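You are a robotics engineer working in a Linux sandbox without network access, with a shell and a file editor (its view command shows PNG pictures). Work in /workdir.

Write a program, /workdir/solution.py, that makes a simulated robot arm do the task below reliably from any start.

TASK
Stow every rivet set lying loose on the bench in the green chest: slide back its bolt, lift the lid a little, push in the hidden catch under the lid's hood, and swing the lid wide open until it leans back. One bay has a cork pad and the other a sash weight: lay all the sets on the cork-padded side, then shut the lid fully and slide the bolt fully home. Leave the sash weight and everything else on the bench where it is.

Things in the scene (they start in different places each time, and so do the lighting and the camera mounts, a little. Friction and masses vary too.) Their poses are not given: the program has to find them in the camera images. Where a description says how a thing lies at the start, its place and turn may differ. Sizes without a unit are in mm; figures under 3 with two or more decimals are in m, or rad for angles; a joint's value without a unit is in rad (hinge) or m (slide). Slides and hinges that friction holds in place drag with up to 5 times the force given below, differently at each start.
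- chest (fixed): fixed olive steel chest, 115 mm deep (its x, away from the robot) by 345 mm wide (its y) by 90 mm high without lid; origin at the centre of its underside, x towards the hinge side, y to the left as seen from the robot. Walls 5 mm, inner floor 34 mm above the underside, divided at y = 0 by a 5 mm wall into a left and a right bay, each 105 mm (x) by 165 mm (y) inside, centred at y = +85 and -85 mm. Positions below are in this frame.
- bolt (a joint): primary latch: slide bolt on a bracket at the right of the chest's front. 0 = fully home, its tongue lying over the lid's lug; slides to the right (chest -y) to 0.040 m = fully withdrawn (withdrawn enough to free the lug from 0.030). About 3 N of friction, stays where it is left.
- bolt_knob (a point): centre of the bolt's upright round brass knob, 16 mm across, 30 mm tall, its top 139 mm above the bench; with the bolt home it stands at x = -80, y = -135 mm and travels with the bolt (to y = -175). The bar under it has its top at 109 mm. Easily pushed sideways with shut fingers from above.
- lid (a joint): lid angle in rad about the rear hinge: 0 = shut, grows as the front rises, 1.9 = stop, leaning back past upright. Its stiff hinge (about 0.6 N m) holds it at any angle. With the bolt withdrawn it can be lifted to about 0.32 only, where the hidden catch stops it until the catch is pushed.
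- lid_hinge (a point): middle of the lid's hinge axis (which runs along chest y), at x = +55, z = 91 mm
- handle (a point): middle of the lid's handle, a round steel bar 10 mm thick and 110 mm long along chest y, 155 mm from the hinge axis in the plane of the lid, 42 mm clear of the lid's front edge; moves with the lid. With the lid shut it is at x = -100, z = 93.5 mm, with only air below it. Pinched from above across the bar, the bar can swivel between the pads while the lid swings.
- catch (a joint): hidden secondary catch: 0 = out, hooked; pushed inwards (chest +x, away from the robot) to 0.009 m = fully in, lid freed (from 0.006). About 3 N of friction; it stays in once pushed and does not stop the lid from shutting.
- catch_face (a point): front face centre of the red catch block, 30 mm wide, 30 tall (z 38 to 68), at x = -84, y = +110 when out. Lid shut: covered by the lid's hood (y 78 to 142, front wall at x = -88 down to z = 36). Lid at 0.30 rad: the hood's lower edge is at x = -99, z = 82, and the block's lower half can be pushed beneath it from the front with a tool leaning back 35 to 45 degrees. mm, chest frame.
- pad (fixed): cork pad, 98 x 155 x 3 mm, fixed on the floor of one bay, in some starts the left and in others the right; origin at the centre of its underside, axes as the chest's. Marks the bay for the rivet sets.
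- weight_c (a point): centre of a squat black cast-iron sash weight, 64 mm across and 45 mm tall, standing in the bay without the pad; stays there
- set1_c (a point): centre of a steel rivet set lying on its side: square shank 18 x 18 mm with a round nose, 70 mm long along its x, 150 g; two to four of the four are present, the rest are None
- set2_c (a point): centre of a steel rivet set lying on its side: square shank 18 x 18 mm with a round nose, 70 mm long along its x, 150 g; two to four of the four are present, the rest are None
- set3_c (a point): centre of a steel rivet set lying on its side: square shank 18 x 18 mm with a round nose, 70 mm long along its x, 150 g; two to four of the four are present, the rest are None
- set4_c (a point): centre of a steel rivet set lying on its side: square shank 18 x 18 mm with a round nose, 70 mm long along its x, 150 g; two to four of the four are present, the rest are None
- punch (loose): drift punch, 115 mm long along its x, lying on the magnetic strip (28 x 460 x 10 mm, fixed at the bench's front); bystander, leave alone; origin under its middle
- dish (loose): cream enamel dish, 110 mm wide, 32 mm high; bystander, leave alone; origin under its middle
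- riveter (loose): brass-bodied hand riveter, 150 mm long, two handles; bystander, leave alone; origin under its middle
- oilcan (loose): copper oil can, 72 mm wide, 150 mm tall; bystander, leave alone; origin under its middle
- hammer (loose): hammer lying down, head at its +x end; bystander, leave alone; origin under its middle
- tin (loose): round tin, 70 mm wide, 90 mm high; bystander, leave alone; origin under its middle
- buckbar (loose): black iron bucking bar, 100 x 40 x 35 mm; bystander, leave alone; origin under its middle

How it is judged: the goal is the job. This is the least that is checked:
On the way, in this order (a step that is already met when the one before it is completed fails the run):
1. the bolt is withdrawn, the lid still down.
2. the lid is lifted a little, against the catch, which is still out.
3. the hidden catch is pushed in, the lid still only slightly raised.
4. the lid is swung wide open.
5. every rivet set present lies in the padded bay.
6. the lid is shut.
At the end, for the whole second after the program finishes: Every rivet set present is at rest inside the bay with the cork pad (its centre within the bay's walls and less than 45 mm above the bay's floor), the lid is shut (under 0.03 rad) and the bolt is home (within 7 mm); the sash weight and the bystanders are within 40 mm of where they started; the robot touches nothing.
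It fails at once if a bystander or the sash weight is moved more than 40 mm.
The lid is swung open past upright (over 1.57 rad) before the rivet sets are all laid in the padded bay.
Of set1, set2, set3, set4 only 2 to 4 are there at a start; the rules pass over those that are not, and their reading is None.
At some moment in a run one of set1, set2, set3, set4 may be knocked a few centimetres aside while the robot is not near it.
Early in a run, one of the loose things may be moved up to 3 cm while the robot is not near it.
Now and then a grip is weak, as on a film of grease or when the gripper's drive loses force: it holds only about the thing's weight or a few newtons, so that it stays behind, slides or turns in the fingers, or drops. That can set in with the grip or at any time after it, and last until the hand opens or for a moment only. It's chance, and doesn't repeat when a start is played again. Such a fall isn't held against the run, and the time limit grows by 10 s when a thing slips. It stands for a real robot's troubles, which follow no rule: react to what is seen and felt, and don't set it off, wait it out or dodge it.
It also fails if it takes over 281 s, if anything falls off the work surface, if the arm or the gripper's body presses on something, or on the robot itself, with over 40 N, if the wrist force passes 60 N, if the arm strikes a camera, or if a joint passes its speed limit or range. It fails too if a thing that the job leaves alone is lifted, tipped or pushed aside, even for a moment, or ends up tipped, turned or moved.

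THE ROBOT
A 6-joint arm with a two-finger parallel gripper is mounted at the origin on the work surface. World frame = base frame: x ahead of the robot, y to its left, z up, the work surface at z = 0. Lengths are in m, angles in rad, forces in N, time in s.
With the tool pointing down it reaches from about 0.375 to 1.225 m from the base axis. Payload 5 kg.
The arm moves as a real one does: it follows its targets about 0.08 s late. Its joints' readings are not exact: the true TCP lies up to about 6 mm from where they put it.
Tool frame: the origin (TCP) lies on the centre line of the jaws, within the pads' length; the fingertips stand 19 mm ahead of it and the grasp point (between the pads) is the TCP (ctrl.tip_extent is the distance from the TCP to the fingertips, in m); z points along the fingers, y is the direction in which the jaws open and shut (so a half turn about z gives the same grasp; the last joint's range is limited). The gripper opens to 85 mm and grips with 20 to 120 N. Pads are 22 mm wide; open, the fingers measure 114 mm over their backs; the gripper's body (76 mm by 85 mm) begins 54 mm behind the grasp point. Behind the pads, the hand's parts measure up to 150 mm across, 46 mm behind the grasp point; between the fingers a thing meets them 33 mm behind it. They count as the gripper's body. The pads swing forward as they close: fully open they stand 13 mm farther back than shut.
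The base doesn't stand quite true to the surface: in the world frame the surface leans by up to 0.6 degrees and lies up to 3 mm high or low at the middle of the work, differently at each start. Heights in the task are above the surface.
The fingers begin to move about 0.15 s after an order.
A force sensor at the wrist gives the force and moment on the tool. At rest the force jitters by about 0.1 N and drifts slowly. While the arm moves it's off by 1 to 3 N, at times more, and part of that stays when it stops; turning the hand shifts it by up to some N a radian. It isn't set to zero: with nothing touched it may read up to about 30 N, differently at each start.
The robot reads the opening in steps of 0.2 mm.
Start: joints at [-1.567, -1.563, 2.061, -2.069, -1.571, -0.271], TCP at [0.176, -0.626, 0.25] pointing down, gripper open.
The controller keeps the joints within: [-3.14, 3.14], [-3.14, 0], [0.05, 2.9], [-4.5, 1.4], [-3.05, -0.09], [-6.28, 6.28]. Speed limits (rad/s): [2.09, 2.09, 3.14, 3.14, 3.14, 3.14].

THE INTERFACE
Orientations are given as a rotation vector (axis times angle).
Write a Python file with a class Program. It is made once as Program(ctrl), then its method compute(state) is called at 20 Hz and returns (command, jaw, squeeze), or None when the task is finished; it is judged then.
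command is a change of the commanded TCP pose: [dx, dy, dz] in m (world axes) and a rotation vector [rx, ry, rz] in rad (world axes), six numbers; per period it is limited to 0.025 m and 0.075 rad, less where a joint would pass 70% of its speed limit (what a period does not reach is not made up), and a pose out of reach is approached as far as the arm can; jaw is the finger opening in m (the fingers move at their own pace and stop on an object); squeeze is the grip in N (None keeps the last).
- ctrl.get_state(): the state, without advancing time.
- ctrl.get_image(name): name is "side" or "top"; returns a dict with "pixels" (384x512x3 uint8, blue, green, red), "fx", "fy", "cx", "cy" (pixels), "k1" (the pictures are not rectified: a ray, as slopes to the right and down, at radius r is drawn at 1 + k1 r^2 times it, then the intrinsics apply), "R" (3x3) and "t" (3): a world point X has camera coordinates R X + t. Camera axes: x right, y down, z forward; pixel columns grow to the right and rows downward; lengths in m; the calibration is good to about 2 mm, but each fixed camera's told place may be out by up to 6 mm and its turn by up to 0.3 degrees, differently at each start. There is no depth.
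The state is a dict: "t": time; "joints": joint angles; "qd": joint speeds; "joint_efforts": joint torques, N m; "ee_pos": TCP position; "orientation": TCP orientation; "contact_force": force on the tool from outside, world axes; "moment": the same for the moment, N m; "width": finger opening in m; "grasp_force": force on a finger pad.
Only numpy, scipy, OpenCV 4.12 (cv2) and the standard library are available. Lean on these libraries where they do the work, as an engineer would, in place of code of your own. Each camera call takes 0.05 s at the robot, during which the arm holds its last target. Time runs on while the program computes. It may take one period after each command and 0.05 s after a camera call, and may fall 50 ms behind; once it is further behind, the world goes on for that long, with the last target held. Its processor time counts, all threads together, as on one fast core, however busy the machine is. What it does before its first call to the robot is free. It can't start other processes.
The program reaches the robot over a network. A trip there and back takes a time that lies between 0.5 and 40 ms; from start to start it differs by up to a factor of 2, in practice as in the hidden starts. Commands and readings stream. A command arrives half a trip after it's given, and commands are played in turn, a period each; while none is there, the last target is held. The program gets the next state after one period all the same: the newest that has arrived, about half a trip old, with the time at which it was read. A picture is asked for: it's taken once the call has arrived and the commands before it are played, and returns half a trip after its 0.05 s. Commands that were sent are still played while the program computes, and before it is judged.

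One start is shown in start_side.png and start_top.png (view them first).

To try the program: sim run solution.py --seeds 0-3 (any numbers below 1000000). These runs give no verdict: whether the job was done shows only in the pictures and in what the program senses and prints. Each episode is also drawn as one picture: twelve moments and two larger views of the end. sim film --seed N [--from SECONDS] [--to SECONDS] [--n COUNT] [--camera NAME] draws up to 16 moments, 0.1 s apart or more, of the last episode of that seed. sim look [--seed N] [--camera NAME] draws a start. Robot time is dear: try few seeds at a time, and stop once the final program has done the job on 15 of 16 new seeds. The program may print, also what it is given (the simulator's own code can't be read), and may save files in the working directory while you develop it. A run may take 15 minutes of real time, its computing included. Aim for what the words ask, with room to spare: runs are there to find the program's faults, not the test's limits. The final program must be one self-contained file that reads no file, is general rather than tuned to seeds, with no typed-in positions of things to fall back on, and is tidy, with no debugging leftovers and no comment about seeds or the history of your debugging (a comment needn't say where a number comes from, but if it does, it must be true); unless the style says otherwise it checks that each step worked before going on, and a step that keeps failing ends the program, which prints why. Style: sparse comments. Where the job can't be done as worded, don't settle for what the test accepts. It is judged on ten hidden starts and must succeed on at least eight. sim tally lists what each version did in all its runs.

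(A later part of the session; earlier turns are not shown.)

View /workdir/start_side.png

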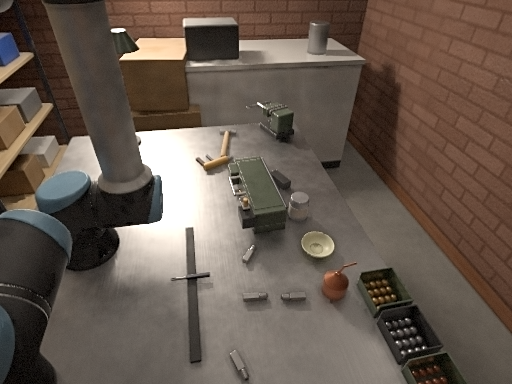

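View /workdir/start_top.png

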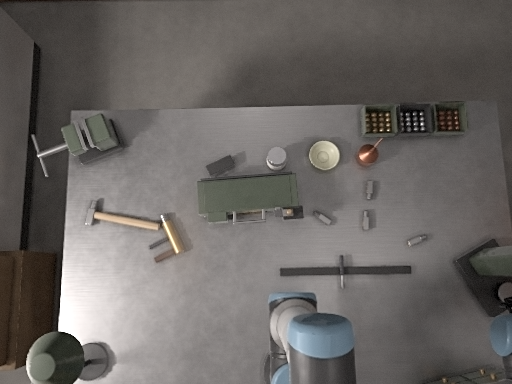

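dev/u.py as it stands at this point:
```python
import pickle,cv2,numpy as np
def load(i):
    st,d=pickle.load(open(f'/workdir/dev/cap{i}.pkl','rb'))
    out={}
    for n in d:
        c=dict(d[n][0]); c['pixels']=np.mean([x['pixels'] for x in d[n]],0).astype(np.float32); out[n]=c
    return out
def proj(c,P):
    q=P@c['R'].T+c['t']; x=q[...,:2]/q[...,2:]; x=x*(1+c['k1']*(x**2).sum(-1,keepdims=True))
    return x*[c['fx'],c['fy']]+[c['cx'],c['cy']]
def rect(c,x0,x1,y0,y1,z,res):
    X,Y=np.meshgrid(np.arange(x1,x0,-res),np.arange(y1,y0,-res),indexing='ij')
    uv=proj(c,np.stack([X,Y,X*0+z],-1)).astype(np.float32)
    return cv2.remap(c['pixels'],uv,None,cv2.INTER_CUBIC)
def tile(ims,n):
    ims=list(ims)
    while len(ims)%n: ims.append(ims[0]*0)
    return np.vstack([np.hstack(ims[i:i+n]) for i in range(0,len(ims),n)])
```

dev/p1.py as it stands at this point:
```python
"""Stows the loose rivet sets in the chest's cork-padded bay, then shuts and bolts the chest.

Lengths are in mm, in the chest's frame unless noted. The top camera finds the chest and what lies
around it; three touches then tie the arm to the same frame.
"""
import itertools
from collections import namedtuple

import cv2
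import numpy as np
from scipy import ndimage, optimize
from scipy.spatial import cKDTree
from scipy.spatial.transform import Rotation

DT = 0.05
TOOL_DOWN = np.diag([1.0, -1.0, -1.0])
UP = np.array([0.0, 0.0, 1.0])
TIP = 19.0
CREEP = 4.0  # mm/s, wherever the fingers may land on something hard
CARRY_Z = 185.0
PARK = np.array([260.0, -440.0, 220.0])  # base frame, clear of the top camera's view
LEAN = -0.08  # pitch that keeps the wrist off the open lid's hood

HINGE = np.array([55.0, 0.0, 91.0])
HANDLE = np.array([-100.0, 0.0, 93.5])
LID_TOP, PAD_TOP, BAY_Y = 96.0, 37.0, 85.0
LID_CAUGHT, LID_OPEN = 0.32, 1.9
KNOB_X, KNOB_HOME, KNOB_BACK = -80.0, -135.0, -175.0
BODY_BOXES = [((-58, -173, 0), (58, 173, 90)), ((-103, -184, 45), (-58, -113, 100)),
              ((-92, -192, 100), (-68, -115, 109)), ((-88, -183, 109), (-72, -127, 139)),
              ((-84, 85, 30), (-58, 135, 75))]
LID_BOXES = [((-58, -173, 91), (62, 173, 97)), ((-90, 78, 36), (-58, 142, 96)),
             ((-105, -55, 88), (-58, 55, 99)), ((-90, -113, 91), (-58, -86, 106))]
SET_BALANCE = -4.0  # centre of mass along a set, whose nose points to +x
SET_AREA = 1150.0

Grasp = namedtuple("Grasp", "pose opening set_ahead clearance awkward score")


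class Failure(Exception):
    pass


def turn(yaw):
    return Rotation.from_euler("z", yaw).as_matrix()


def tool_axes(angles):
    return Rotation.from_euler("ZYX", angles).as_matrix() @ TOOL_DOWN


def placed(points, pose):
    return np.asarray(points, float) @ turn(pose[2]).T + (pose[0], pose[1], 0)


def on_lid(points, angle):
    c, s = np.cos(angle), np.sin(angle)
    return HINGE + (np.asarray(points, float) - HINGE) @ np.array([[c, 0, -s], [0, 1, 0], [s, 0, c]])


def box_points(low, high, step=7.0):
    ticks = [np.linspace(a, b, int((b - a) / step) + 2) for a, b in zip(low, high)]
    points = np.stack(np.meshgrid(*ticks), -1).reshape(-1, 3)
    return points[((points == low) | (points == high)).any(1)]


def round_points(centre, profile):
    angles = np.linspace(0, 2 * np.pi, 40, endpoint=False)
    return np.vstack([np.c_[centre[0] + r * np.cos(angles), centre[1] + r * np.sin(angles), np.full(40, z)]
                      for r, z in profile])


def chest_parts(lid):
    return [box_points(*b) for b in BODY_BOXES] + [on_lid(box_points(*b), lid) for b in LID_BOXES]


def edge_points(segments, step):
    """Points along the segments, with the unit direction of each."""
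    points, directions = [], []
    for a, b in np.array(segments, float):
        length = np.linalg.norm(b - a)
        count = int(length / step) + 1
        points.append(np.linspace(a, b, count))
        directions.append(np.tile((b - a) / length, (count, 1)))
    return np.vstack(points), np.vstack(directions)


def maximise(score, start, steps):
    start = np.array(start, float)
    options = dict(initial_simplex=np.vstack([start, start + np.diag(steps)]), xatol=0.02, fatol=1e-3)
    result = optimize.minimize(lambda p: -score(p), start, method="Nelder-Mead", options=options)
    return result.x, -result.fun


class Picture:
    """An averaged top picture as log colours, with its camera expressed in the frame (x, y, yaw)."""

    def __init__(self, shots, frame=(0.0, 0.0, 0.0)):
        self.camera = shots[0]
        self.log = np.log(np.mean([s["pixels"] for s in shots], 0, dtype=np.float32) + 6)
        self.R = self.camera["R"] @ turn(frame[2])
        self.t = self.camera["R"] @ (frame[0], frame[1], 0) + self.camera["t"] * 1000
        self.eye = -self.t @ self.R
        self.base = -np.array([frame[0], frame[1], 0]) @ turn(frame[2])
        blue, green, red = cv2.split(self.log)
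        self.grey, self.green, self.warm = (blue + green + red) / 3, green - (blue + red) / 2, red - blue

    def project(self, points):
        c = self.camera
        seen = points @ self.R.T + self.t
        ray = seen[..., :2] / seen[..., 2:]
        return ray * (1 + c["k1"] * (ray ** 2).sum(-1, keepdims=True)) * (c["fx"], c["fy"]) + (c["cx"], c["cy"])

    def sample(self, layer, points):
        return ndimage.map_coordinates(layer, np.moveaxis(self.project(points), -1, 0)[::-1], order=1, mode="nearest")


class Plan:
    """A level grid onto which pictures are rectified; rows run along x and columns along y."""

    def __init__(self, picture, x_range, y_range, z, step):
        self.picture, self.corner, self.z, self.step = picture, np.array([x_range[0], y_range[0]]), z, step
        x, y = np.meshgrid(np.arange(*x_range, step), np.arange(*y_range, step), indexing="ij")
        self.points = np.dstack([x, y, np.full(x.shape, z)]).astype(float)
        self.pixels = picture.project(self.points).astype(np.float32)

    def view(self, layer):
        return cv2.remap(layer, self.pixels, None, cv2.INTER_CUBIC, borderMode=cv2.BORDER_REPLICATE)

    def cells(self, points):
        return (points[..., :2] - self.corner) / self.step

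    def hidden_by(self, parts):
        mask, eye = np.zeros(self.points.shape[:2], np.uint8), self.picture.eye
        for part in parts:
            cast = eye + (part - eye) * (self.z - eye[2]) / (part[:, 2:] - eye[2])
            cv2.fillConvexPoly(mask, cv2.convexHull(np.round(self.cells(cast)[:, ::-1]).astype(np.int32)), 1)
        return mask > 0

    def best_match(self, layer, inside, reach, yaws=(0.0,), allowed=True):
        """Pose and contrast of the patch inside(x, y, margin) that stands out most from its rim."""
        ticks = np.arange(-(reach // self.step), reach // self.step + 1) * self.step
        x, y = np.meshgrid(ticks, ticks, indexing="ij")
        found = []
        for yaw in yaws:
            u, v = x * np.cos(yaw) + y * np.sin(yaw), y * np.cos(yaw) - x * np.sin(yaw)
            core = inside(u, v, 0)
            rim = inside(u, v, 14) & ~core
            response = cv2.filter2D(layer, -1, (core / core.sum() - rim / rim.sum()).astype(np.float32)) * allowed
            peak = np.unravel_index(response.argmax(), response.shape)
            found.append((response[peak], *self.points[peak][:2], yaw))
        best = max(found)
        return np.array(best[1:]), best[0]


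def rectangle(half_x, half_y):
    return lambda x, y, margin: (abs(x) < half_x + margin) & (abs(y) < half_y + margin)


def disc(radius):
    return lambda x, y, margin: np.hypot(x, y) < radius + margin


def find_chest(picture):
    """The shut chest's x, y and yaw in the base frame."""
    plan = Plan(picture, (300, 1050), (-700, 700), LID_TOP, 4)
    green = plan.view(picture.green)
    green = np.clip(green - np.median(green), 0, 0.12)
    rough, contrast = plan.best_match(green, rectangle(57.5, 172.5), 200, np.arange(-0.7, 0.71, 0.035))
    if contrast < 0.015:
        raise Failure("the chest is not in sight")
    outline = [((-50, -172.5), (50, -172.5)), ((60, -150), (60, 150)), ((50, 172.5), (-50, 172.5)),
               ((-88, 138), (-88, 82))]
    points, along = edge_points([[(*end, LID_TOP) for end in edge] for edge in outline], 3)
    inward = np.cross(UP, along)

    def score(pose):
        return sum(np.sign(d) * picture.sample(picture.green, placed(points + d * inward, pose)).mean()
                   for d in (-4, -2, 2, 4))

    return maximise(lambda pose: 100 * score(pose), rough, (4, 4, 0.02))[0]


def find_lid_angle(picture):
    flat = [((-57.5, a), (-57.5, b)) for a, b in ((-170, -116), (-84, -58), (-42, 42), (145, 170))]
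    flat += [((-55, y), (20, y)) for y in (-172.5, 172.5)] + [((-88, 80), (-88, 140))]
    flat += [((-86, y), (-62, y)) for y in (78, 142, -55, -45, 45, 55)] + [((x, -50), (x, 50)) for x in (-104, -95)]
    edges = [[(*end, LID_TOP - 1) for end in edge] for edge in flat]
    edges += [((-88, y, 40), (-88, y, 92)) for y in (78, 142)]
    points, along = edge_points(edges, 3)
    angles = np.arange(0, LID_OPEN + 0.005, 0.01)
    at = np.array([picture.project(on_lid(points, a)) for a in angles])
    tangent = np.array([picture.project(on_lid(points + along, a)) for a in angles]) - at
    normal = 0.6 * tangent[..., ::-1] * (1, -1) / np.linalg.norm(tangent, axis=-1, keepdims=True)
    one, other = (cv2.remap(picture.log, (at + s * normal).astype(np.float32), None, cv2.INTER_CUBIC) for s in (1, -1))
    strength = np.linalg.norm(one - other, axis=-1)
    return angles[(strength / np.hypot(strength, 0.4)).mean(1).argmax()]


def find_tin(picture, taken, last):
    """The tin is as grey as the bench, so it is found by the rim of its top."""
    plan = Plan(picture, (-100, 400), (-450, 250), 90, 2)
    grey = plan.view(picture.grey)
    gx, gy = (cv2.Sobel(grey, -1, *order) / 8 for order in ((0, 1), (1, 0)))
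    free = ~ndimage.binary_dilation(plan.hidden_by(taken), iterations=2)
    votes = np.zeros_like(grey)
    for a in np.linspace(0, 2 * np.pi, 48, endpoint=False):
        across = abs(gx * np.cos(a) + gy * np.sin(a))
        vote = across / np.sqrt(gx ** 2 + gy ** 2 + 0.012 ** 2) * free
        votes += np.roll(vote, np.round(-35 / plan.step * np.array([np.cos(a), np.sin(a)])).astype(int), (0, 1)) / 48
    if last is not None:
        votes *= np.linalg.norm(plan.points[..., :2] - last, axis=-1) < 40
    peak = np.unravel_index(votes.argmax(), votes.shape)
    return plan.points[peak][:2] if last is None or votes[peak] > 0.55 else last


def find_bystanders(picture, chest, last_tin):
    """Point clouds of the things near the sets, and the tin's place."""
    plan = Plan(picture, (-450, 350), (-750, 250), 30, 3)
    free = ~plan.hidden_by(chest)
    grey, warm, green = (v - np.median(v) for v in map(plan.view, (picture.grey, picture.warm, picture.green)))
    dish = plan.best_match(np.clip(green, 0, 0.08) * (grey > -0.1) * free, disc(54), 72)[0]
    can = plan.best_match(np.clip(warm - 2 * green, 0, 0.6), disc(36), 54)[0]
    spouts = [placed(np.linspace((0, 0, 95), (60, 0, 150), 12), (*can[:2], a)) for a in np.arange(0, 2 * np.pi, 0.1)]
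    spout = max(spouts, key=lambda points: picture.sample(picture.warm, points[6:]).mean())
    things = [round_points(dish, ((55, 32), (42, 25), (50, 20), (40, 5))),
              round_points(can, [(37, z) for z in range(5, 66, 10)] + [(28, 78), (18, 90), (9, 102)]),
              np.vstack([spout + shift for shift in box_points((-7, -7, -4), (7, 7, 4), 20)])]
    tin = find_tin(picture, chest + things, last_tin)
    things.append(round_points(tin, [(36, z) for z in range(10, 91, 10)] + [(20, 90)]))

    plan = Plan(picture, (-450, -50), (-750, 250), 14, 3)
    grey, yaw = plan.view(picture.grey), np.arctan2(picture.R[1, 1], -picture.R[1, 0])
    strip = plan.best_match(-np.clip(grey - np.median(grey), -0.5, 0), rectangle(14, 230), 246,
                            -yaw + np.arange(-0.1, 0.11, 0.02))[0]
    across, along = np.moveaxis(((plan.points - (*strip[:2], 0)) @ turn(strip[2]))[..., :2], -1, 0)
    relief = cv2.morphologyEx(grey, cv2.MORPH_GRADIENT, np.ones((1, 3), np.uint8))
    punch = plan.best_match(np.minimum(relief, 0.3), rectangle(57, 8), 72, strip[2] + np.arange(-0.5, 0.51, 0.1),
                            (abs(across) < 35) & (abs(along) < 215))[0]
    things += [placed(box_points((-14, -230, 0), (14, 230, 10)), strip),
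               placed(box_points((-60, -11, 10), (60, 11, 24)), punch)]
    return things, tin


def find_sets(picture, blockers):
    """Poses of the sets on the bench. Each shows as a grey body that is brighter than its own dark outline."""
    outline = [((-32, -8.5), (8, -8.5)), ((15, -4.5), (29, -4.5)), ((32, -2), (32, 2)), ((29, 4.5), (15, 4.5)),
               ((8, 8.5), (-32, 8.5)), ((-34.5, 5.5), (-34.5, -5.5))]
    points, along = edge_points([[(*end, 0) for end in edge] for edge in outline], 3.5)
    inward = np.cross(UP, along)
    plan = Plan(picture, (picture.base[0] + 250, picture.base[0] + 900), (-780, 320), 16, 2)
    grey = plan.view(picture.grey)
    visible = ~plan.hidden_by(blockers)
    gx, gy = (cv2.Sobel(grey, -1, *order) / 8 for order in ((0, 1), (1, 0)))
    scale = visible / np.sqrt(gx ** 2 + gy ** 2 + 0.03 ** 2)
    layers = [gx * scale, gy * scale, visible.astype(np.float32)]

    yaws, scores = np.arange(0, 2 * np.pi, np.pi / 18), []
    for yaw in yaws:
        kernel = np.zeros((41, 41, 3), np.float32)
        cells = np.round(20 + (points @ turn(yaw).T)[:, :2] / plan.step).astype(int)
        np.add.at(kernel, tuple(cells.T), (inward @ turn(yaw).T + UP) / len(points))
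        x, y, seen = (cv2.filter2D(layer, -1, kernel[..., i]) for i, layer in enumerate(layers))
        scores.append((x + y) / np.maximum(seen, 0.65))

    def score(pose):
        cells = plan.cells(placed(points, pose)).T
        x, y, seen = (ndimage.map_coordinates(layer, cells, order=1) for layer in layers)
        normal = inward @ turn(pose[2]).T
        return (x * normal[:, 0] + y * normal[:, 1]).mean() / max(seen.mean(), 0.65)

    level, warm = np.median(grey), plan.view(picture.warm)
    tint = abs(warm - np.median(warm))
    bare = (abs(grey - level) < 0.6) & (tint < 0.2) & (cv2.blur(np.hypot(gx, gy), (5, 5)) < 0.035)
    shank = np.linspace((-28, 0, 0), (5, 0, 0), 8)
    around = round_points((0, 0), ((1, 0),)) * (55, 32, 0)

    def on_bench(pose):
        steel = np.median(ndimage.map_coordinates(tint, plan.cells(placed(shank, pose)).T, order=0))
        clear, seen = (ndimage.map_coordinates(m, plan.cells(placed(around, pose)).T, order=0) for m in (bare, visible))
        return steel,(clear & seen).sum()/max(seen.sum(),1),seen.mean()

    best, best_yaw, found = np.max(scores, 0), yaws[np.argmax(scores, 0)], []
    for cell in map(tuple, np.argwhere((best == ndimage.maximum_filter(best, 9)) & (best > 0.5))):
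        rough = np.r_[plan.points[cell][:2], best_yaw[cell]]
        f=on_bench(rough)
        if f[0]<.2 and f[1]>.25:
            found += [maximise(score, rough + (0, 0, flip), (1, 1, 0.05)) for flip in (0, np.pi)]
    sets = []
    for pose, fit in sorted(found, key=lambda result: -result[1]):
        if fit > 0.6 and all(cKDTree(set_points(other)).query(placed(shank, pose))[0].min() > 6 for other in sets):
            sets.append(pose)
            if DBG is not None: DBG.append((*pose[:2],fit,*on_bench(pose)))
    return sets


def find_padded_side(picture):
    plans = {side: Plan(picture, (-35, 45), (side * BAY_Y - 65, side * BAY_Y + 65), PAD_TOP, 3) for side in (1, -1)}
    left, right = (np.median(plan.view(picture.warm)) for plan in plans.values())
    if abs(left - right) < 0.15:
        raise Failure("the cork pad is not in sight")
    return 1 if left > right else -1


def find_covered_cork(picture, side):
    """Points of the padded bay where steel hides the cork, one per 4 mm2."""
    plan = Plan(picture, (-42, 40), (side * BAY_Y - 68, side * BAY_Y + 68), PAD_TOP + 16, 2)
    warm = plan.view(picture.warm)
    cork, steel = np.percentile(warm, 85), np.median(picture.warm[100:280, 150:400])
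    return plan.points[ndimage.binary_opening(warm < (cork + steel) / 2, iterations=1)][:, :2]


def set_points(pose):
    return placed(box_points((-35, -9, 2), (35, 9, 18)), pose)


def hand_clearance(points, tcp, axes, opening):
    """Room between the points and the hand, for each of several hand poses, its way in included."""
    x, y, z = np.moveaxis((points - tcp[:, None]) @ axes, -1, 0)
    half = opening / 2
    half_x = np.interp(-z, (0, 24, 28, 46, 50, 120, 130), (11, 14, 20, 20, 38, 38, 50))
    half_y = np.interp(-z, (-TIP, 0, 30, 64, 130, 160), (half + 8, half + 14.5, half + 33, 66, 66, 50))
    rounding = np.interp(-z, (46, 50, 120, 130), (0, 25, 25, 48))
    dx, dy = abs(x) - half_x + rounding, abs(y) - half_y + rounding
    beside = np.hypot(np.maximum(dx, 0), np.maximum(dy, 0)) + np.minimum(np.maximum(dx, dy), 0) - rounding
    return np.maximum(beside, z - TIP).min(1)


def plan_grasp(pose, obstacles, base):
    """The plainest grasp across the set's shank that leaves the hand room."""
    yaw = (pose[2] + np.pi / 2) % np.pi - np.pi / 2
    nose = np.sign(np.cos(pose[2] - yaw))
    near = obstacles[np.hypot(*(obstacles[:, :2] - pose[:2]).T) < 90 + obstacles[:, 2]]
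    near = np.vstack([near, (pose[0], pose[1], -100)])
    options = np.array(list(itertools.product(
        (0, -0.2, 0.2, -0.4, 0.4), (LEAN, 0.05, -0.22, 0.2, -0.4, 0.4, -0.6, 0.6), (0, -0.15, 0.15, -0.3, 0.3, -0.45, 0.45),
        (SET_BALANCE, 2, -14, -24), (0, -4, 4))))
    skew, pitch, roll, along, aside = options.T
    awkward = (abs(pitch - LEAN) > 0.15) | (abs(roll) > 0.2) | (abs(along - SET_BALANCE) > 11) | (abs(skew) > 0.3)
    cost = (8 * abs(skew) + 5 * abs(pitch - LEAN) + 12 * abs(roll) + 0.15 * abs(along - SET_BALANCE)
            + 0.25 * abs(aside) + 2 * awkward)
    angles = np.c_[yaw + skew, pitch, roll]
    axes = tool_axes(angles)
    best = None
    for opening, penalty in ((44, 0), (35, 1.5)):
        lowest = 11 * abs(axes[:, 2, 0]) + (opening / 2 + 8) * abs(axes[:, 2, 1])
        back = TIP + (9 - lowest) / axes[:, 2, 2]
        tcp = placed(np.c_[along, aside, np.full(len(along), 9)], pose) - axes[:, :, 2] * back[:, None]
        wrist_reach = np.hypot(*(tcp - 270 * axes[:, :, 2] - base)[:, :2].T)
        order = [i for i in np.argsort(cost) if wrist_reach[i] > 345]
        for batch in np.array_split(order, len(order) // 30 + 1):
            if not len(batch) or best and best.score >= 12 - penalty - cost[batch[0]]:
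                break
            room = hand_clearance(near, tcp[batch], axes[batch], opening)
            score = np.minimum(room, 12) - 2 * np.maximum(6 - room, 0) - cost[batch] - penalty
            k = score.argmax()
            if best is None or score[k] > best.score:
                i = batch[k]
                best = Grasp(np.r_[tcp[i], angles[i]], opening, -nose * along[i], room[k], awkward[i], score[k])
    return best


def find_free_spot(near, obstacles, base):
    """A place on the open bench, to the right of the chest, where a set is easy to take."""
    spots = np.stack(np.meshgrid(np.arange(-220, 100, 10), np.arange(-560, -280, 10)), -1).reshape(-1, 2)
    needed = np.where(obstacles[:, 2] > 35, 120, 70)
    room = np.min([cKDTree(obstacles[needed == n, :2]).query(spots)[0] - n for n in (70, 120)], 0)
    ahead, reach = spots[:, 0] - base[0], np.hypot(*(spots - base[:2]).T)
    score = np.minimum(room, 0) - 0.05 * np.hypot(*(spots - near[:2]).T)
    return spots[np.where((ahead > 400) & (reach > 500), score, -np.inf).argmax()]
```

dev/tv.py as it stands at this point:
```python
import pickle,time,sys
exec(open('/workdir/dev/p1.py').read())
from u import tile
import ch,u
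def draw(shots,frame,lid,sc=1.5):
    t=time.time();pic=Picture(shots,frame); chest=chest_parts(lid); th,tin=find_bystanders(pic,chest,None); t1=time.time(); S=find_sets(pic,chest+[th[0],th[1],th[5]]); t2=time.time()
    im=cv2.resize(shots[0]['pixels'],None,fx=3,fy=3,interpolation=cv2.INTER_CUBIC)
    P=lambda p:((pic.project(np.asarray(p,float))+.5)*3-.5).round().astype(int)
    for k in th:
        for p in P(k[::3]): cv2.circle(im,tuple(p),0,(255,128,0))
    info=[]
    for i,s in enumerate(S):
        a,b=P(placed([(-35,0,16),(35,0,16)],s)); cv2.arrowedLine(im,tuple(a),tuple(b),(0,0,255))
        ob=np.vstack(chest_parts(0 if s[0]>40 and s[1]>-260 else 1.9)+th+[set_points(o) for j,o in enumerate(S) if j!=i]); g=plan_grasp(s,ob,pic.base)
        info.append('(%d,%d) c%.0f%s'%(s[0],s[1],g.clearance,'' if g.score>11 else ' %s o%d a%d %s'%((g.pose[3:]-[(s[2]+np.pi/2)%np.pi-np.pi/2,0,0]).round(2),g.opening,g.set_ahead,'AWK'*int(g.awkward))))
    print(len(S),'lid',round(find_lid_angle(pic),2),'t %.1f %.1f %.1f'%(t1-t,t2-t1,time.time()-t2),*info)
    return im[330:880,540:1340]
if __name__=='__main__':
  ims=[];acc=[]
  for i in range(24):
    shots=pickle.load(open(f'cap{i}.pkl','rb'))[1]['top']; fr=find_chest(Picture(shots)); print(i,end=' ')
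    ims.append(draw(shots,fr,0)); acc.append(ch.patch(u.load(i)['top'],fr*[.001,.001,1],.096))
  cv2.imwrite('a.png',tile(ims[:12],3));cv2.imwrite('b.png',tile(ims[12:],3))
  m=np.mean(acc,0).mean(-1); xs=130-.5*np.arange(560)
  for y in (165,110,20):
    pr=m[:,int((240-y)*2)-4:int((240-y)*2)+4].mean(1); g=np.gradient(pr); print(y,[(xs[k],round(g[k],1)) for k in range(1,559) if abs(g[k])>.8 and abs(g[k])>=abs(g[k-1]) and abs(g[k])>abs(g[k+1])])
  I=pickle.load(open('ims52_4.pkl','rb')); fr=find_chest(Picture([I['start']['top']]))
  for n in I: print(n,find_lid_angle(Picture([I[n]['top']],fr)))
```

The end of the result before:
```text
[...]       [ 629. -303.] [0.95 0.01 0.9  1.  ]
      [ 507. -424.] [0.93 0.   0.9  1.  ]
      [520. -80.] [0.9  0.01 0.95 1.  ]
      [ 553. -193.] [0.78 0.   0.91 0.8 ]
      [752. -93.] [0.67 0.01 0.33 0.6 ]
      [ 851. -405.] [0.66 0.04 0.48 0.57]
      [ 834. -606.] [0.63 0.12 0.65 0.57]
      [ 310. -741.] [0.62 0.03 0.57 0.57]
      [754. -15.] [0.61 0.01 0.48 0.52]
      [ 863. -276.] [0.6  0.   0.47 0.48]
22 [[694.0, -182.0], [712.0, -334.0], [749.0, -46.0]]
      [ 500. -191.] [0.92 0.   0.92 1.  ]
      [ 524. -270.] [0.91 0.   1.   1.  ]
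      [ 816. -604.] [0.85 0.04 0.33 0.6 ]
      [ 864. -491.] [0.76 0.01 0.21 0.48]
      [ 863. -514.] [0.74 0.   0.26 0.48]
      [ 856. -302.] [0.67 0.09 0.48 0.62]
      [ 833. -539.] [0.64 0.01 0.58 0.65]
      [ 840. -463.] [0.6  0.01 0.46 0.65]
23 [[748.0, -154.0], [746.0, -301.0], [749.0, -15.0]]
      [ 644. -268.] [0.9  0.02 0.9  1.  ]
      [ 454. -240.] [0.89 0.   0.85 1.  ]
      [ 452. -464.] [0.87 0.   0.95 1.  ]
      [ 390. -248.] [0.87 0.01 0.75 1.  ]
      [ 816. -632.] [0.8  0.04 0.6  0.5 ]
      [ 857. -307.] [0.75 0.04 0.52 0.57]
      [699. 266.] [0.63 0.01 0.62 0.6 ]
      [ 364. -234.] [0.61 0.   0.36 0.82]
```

```bash
cd /workdir/dev; python3 - <<'E'
s=open('p1.py').read()
a=s.index("    def on_bench"); b=s.index("def find_padded_side")
s=s[:a]+'''    def bareness(pose):
        """The share of bare bench around a candidate; none if it is not grey."""
        if np.median(ndimage.map_coordinates(tint, plan.cells(placed(shank, pose)).T, order=0)) > 0.15:
            return 0.0
        clear, seen = (ndimage.map_coordinates(m, plan.cells(placed(around, pose)).T, order=0) for m in (bare, visible))
        return (clear & seen).sum() / max(seen.sum(), 0.7 * len(around))

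    best, best_yaw, found = np.max(scores, 0), yaws[np.argmax(scores, 0)], []
    for cell in map(tuple, np.argwhere((best == ndimage.maximum_filter(best, 9)) & (best > 0.5))):
        rough = np.r_[plan.points[cell][:2], best_yaw[cell]]
        if bareness(rough) > 0.35:
            found += [maximise(score, rough + (0, 0, flip), (1, 1, 0.05)) for flip in (0, np.pi)]
    sets = []
    for pose, fit in sorted(found, key=lambda result: -result[1]):
        if fit > 0.68 and fit + bareness(pose) / 2 > 1.1 and not any(overlap(pose, other) for other in sets):
            sets.append(pose)
    return sets


def overlap(one, other):
    spine = np.linspace((-25, 0, 0), (25, 0, 0), 11)
    return cKDTree(placed(spine, one)).query(placed(spine, other))[0].min() < 12


'''+s[b:]
s=s.replace('''    plan = Plan(picture, (picture.base[0] + 250, picture.base[0] + 900), (-780, 320), 16, 2)
''','''    plan = Plan(picture, (-400, 340), (-800, 200), 16, 2)
''').replace("    visible = ~plan.hidden_by(blockers)\n","    visible = ~plan.hidden_by(blockers) & plan.in_work_area()\n")
s=s.replace("    def hidden_by(","""    def in_work_area(self):
        x, y, _ = np.moveaxis(placed(self.points, self.picture.frame), -1, 0)
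        return (x > 300) & (x < 800) & (y > -600)

    def hidden_by(""").replace("        self.camera = shots[0]\n","        self.camera, self.frame = shots[0], frame\n")
s=s.replace("""grey, yaw = plan.view(picture.grey), np.arctan2(picture.R[1, 1], -picture.R[1, 0])""","grey = plan.view(picture.grey)").replace("-yaw + np.arange(-0.1, 0.11, 0.02))","np.arange(-0.1, 0.11, 0.02) - picture.frame[2])")
s=s.replace("""    can = plan.best_match(np.clip(warm - 2 * green, 0, 0.6), disc(36), 54)[0]
    spouts = [placed(np.linspace((0, 0, 95), (60, 0, 150), 12), (*can[:2], a)) for a in np.arange(0, 2 * np.pi, 0.1)]
    spout = max(spouts, key=lambda points: picture.sample(picture.warm, points[6:]).mean())
""","""    can = plan.best_match(np.clip(warm - 2 * green, 0, 0.5) * (grey > -0.7), disc(36), 54)[0]
    spout = find_spout(picture, can[:2])
""")
s=s.replace("def find_bystanders",'''def find_spout(picture, can):
    """A thin copper line beyond the can's body or, failing that, one that the body hides."""
    line = np.linspace((0, 0, 95), SPOUT_TIP, 12)
    body = picture.project(np.r_[can, 45])

    def score(yaw):
        on, left, right = (picture.sample(picture.warm, placed(line + (0, y, 0), (*can, yaw))) for y in (0, 8, -8))
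        hidden = np.linalg.norm(picture.project(placed(line, (*can, yaw))) - body, axis=1) < 12
        return np.where(hidden, 0.03, on - (left + right) / 2).mean()

    return placed(line, (*can, max(np.arange(0, 2 * np.pi, 0.1), key=score)))


def find_bystanders''').replace("SET_AREA =","SPOUT_TIP = (50.0, 0.0, 150.0)\nSET_AREA =")
s=s.replace("    if last is not None:\n        votes","    votes *= cv2.blur(grey, (21, 21)) > np.median(grey) - 0.25\n    if last is not None:\n        votes")
open('p1.py','w').write(s)
s=open('tv.py').read().replace("cv2.circle(im,tuple(p),0,(255,128,0))","cv2.circle(im,tuple(p),1,(255,0,0),-1)").replace("k[::3]","k[::5]")
open('tv.py','w').write(s)
E
OMP_NUM_THREADS=1 python3 tv.py | head -24; python3 -c "
import cv2;from u import *
ims=[]
for i in (0,2,5,19,9,13):
  c=load(i)
  for n in ('top','side'): ims.append(rect(c[n],.58,.88,-.48,-.18,.1,.001)*1.2)
cv2.imwrite('b.png',tile(ims,6))" 2>/dev/null
```

View /workdir/dev/a.png

View /workdir/dev/b.png

```text
0 3 lid 1.33 t 0.1 0.9 0.0 (-26,-257) c27 (-158,-217) c19 (0,-403) c72
1 2 lid 0.08 t 0.1 0.9 0.0 (-85,-390) c46 (-202,-175) c32
2 3 lid 1.34 t 0.1 0.9 0.0 (-57,-609) c100 (86,-380) c14 [ 0.   -0.08 -0.15] o35 a4  (-50,-415) c96
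3 3 lid 1.35 t 0.1 0.9 0.0 (-88,-399) c44 (-107,-509) c64 (-196,-339) c23
4 4 lid 0.0 t 0.1 0.9 0.1 (-115,-546) c84 (-93,-333) c74 (61,-399) c12 [ 0.   -0.08 -0.15] o44 a4  (-59,-454) c36
5 2 lid 1.35 t 0.1 1.0 0.0 (108,-250) c15 [0.   0.05 0.15] o44 a-4  (-20,-456) c50
6 3 lid 1.32 t 0.1 0.9 0.1 (-112,-334) c30 (-106,-258) c14 [ 0.   -0.22  0.  ] o44 a4  (34,-342) c12 [ 0.   -0.08 -0.3 ] o44 a4 AWK
7 4 lid 1.3 t 0.1 0.9 0.1 (-130,-149) c12 [ 0.   -0.6  -0.15] o44 a4 AWK (-130,-308) c36 (-105,-232) c12 [0.  0.6 0. ] o44 a-4 AWK (-48,-350) c23
8 2 lid 1.42 t 0.1 0.9 0.1 (141,-222) c10 [ 0.   -0.08 -0.15] o35 a-4  (-70,-349) c68
9 3 lid 0.0 t 0.1 0.9 0.0 (-154,-224) c12 (-82,-258) c12 [ 0.   -0.08  0.15] o44 a4  (-24,-376) c31
10 4 lid 1.39 t 0.1 0.9 0.1 (-5,-322) c71 (69,-583) c11 [ 0.   -0.08  0.  ] o35 a4  (90,-268) c20 (76,-508) c29
11 2 lid 0.02 t 0.1 0.8 0.0 (63,-559) c69 (16,-470) c28
12 3 lid 1.35 t 0.1 0.9 0.0 (-91,-334) c13 [ 0.2  -0.08  0.  ] o44 a-2  (12,-377) c15 (-50,-397) c13 [ 0.   -0.08  0.  ] o35 a4 
13 4 lid 0.0 t 0.1 0.9 0.1 (19,-304) c14 [ 0.   -0.08  0.  ] o44 a4  (-21,-436) c18 (48,-493) c39 (54,-378) c24
14 4 lid 1.37 t 0.1 0.8 0.1 (-77,-237) c15 (-115,-334) c36 (-20,-412) c15 (-135,-429) c36
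15 4 lid 0.07 t 0.1 0.9 0.1 (-10,-381) c19 (-68,-307) c20 (-5,-577) c67 (-27,-459) c17
16 4 lid 1.29 t 0.1 0.9 0.0 (-168,-184) c34 (-79,-294) c49 (-41,-376) c18 (-133,-457) c78
17 4 lid 1.34 t 0.1 0.9 0.1 (-145,-542) c54 (48,-409) c17 [ 0.   -0.22  0.  ] o44 a14  (-48,-407) c48 (-18,-315) c41
18 4 lid 1.33 t 0.1 0.9 0.1 (-47,-402) c35 (23,-405) c13 [ 0.  -0.6  0. ] o44 a14 AWK (-7,-513) c53 (-81,-246) c17 [ 0.   -0.08  0.3 ] o44 a4 AWK
19 2 lid 1.31 t 0.1 0.8 0.0 (33,-267) c29 (-63,-566) c101
20 3 lid 1.3 t 0.1 1.0 0.0 (-31,-264) c20 (-217,-454) c68 (-103,-416) c54
21 4 lid 1.32 t 0.1 0.9 0.3 (-9,-302) c24 (-118,-435) c101 (-139,-90) c18 (-96,-200) c11 [-0.4   0.6   0.15] o44 a-2 AWK
22 2 lid 0.07 t 0.1 0.8 0.0 (44,-455) c23 (15,-378) c16
23 4 lid 1.34 t 0.1 0.9 0.1 (86,-405) c12 [ 0.   -0.08  0.15] o35 a-4  (-104,-395) c18 (-167,-409) c14 (-85,-619) c101
```

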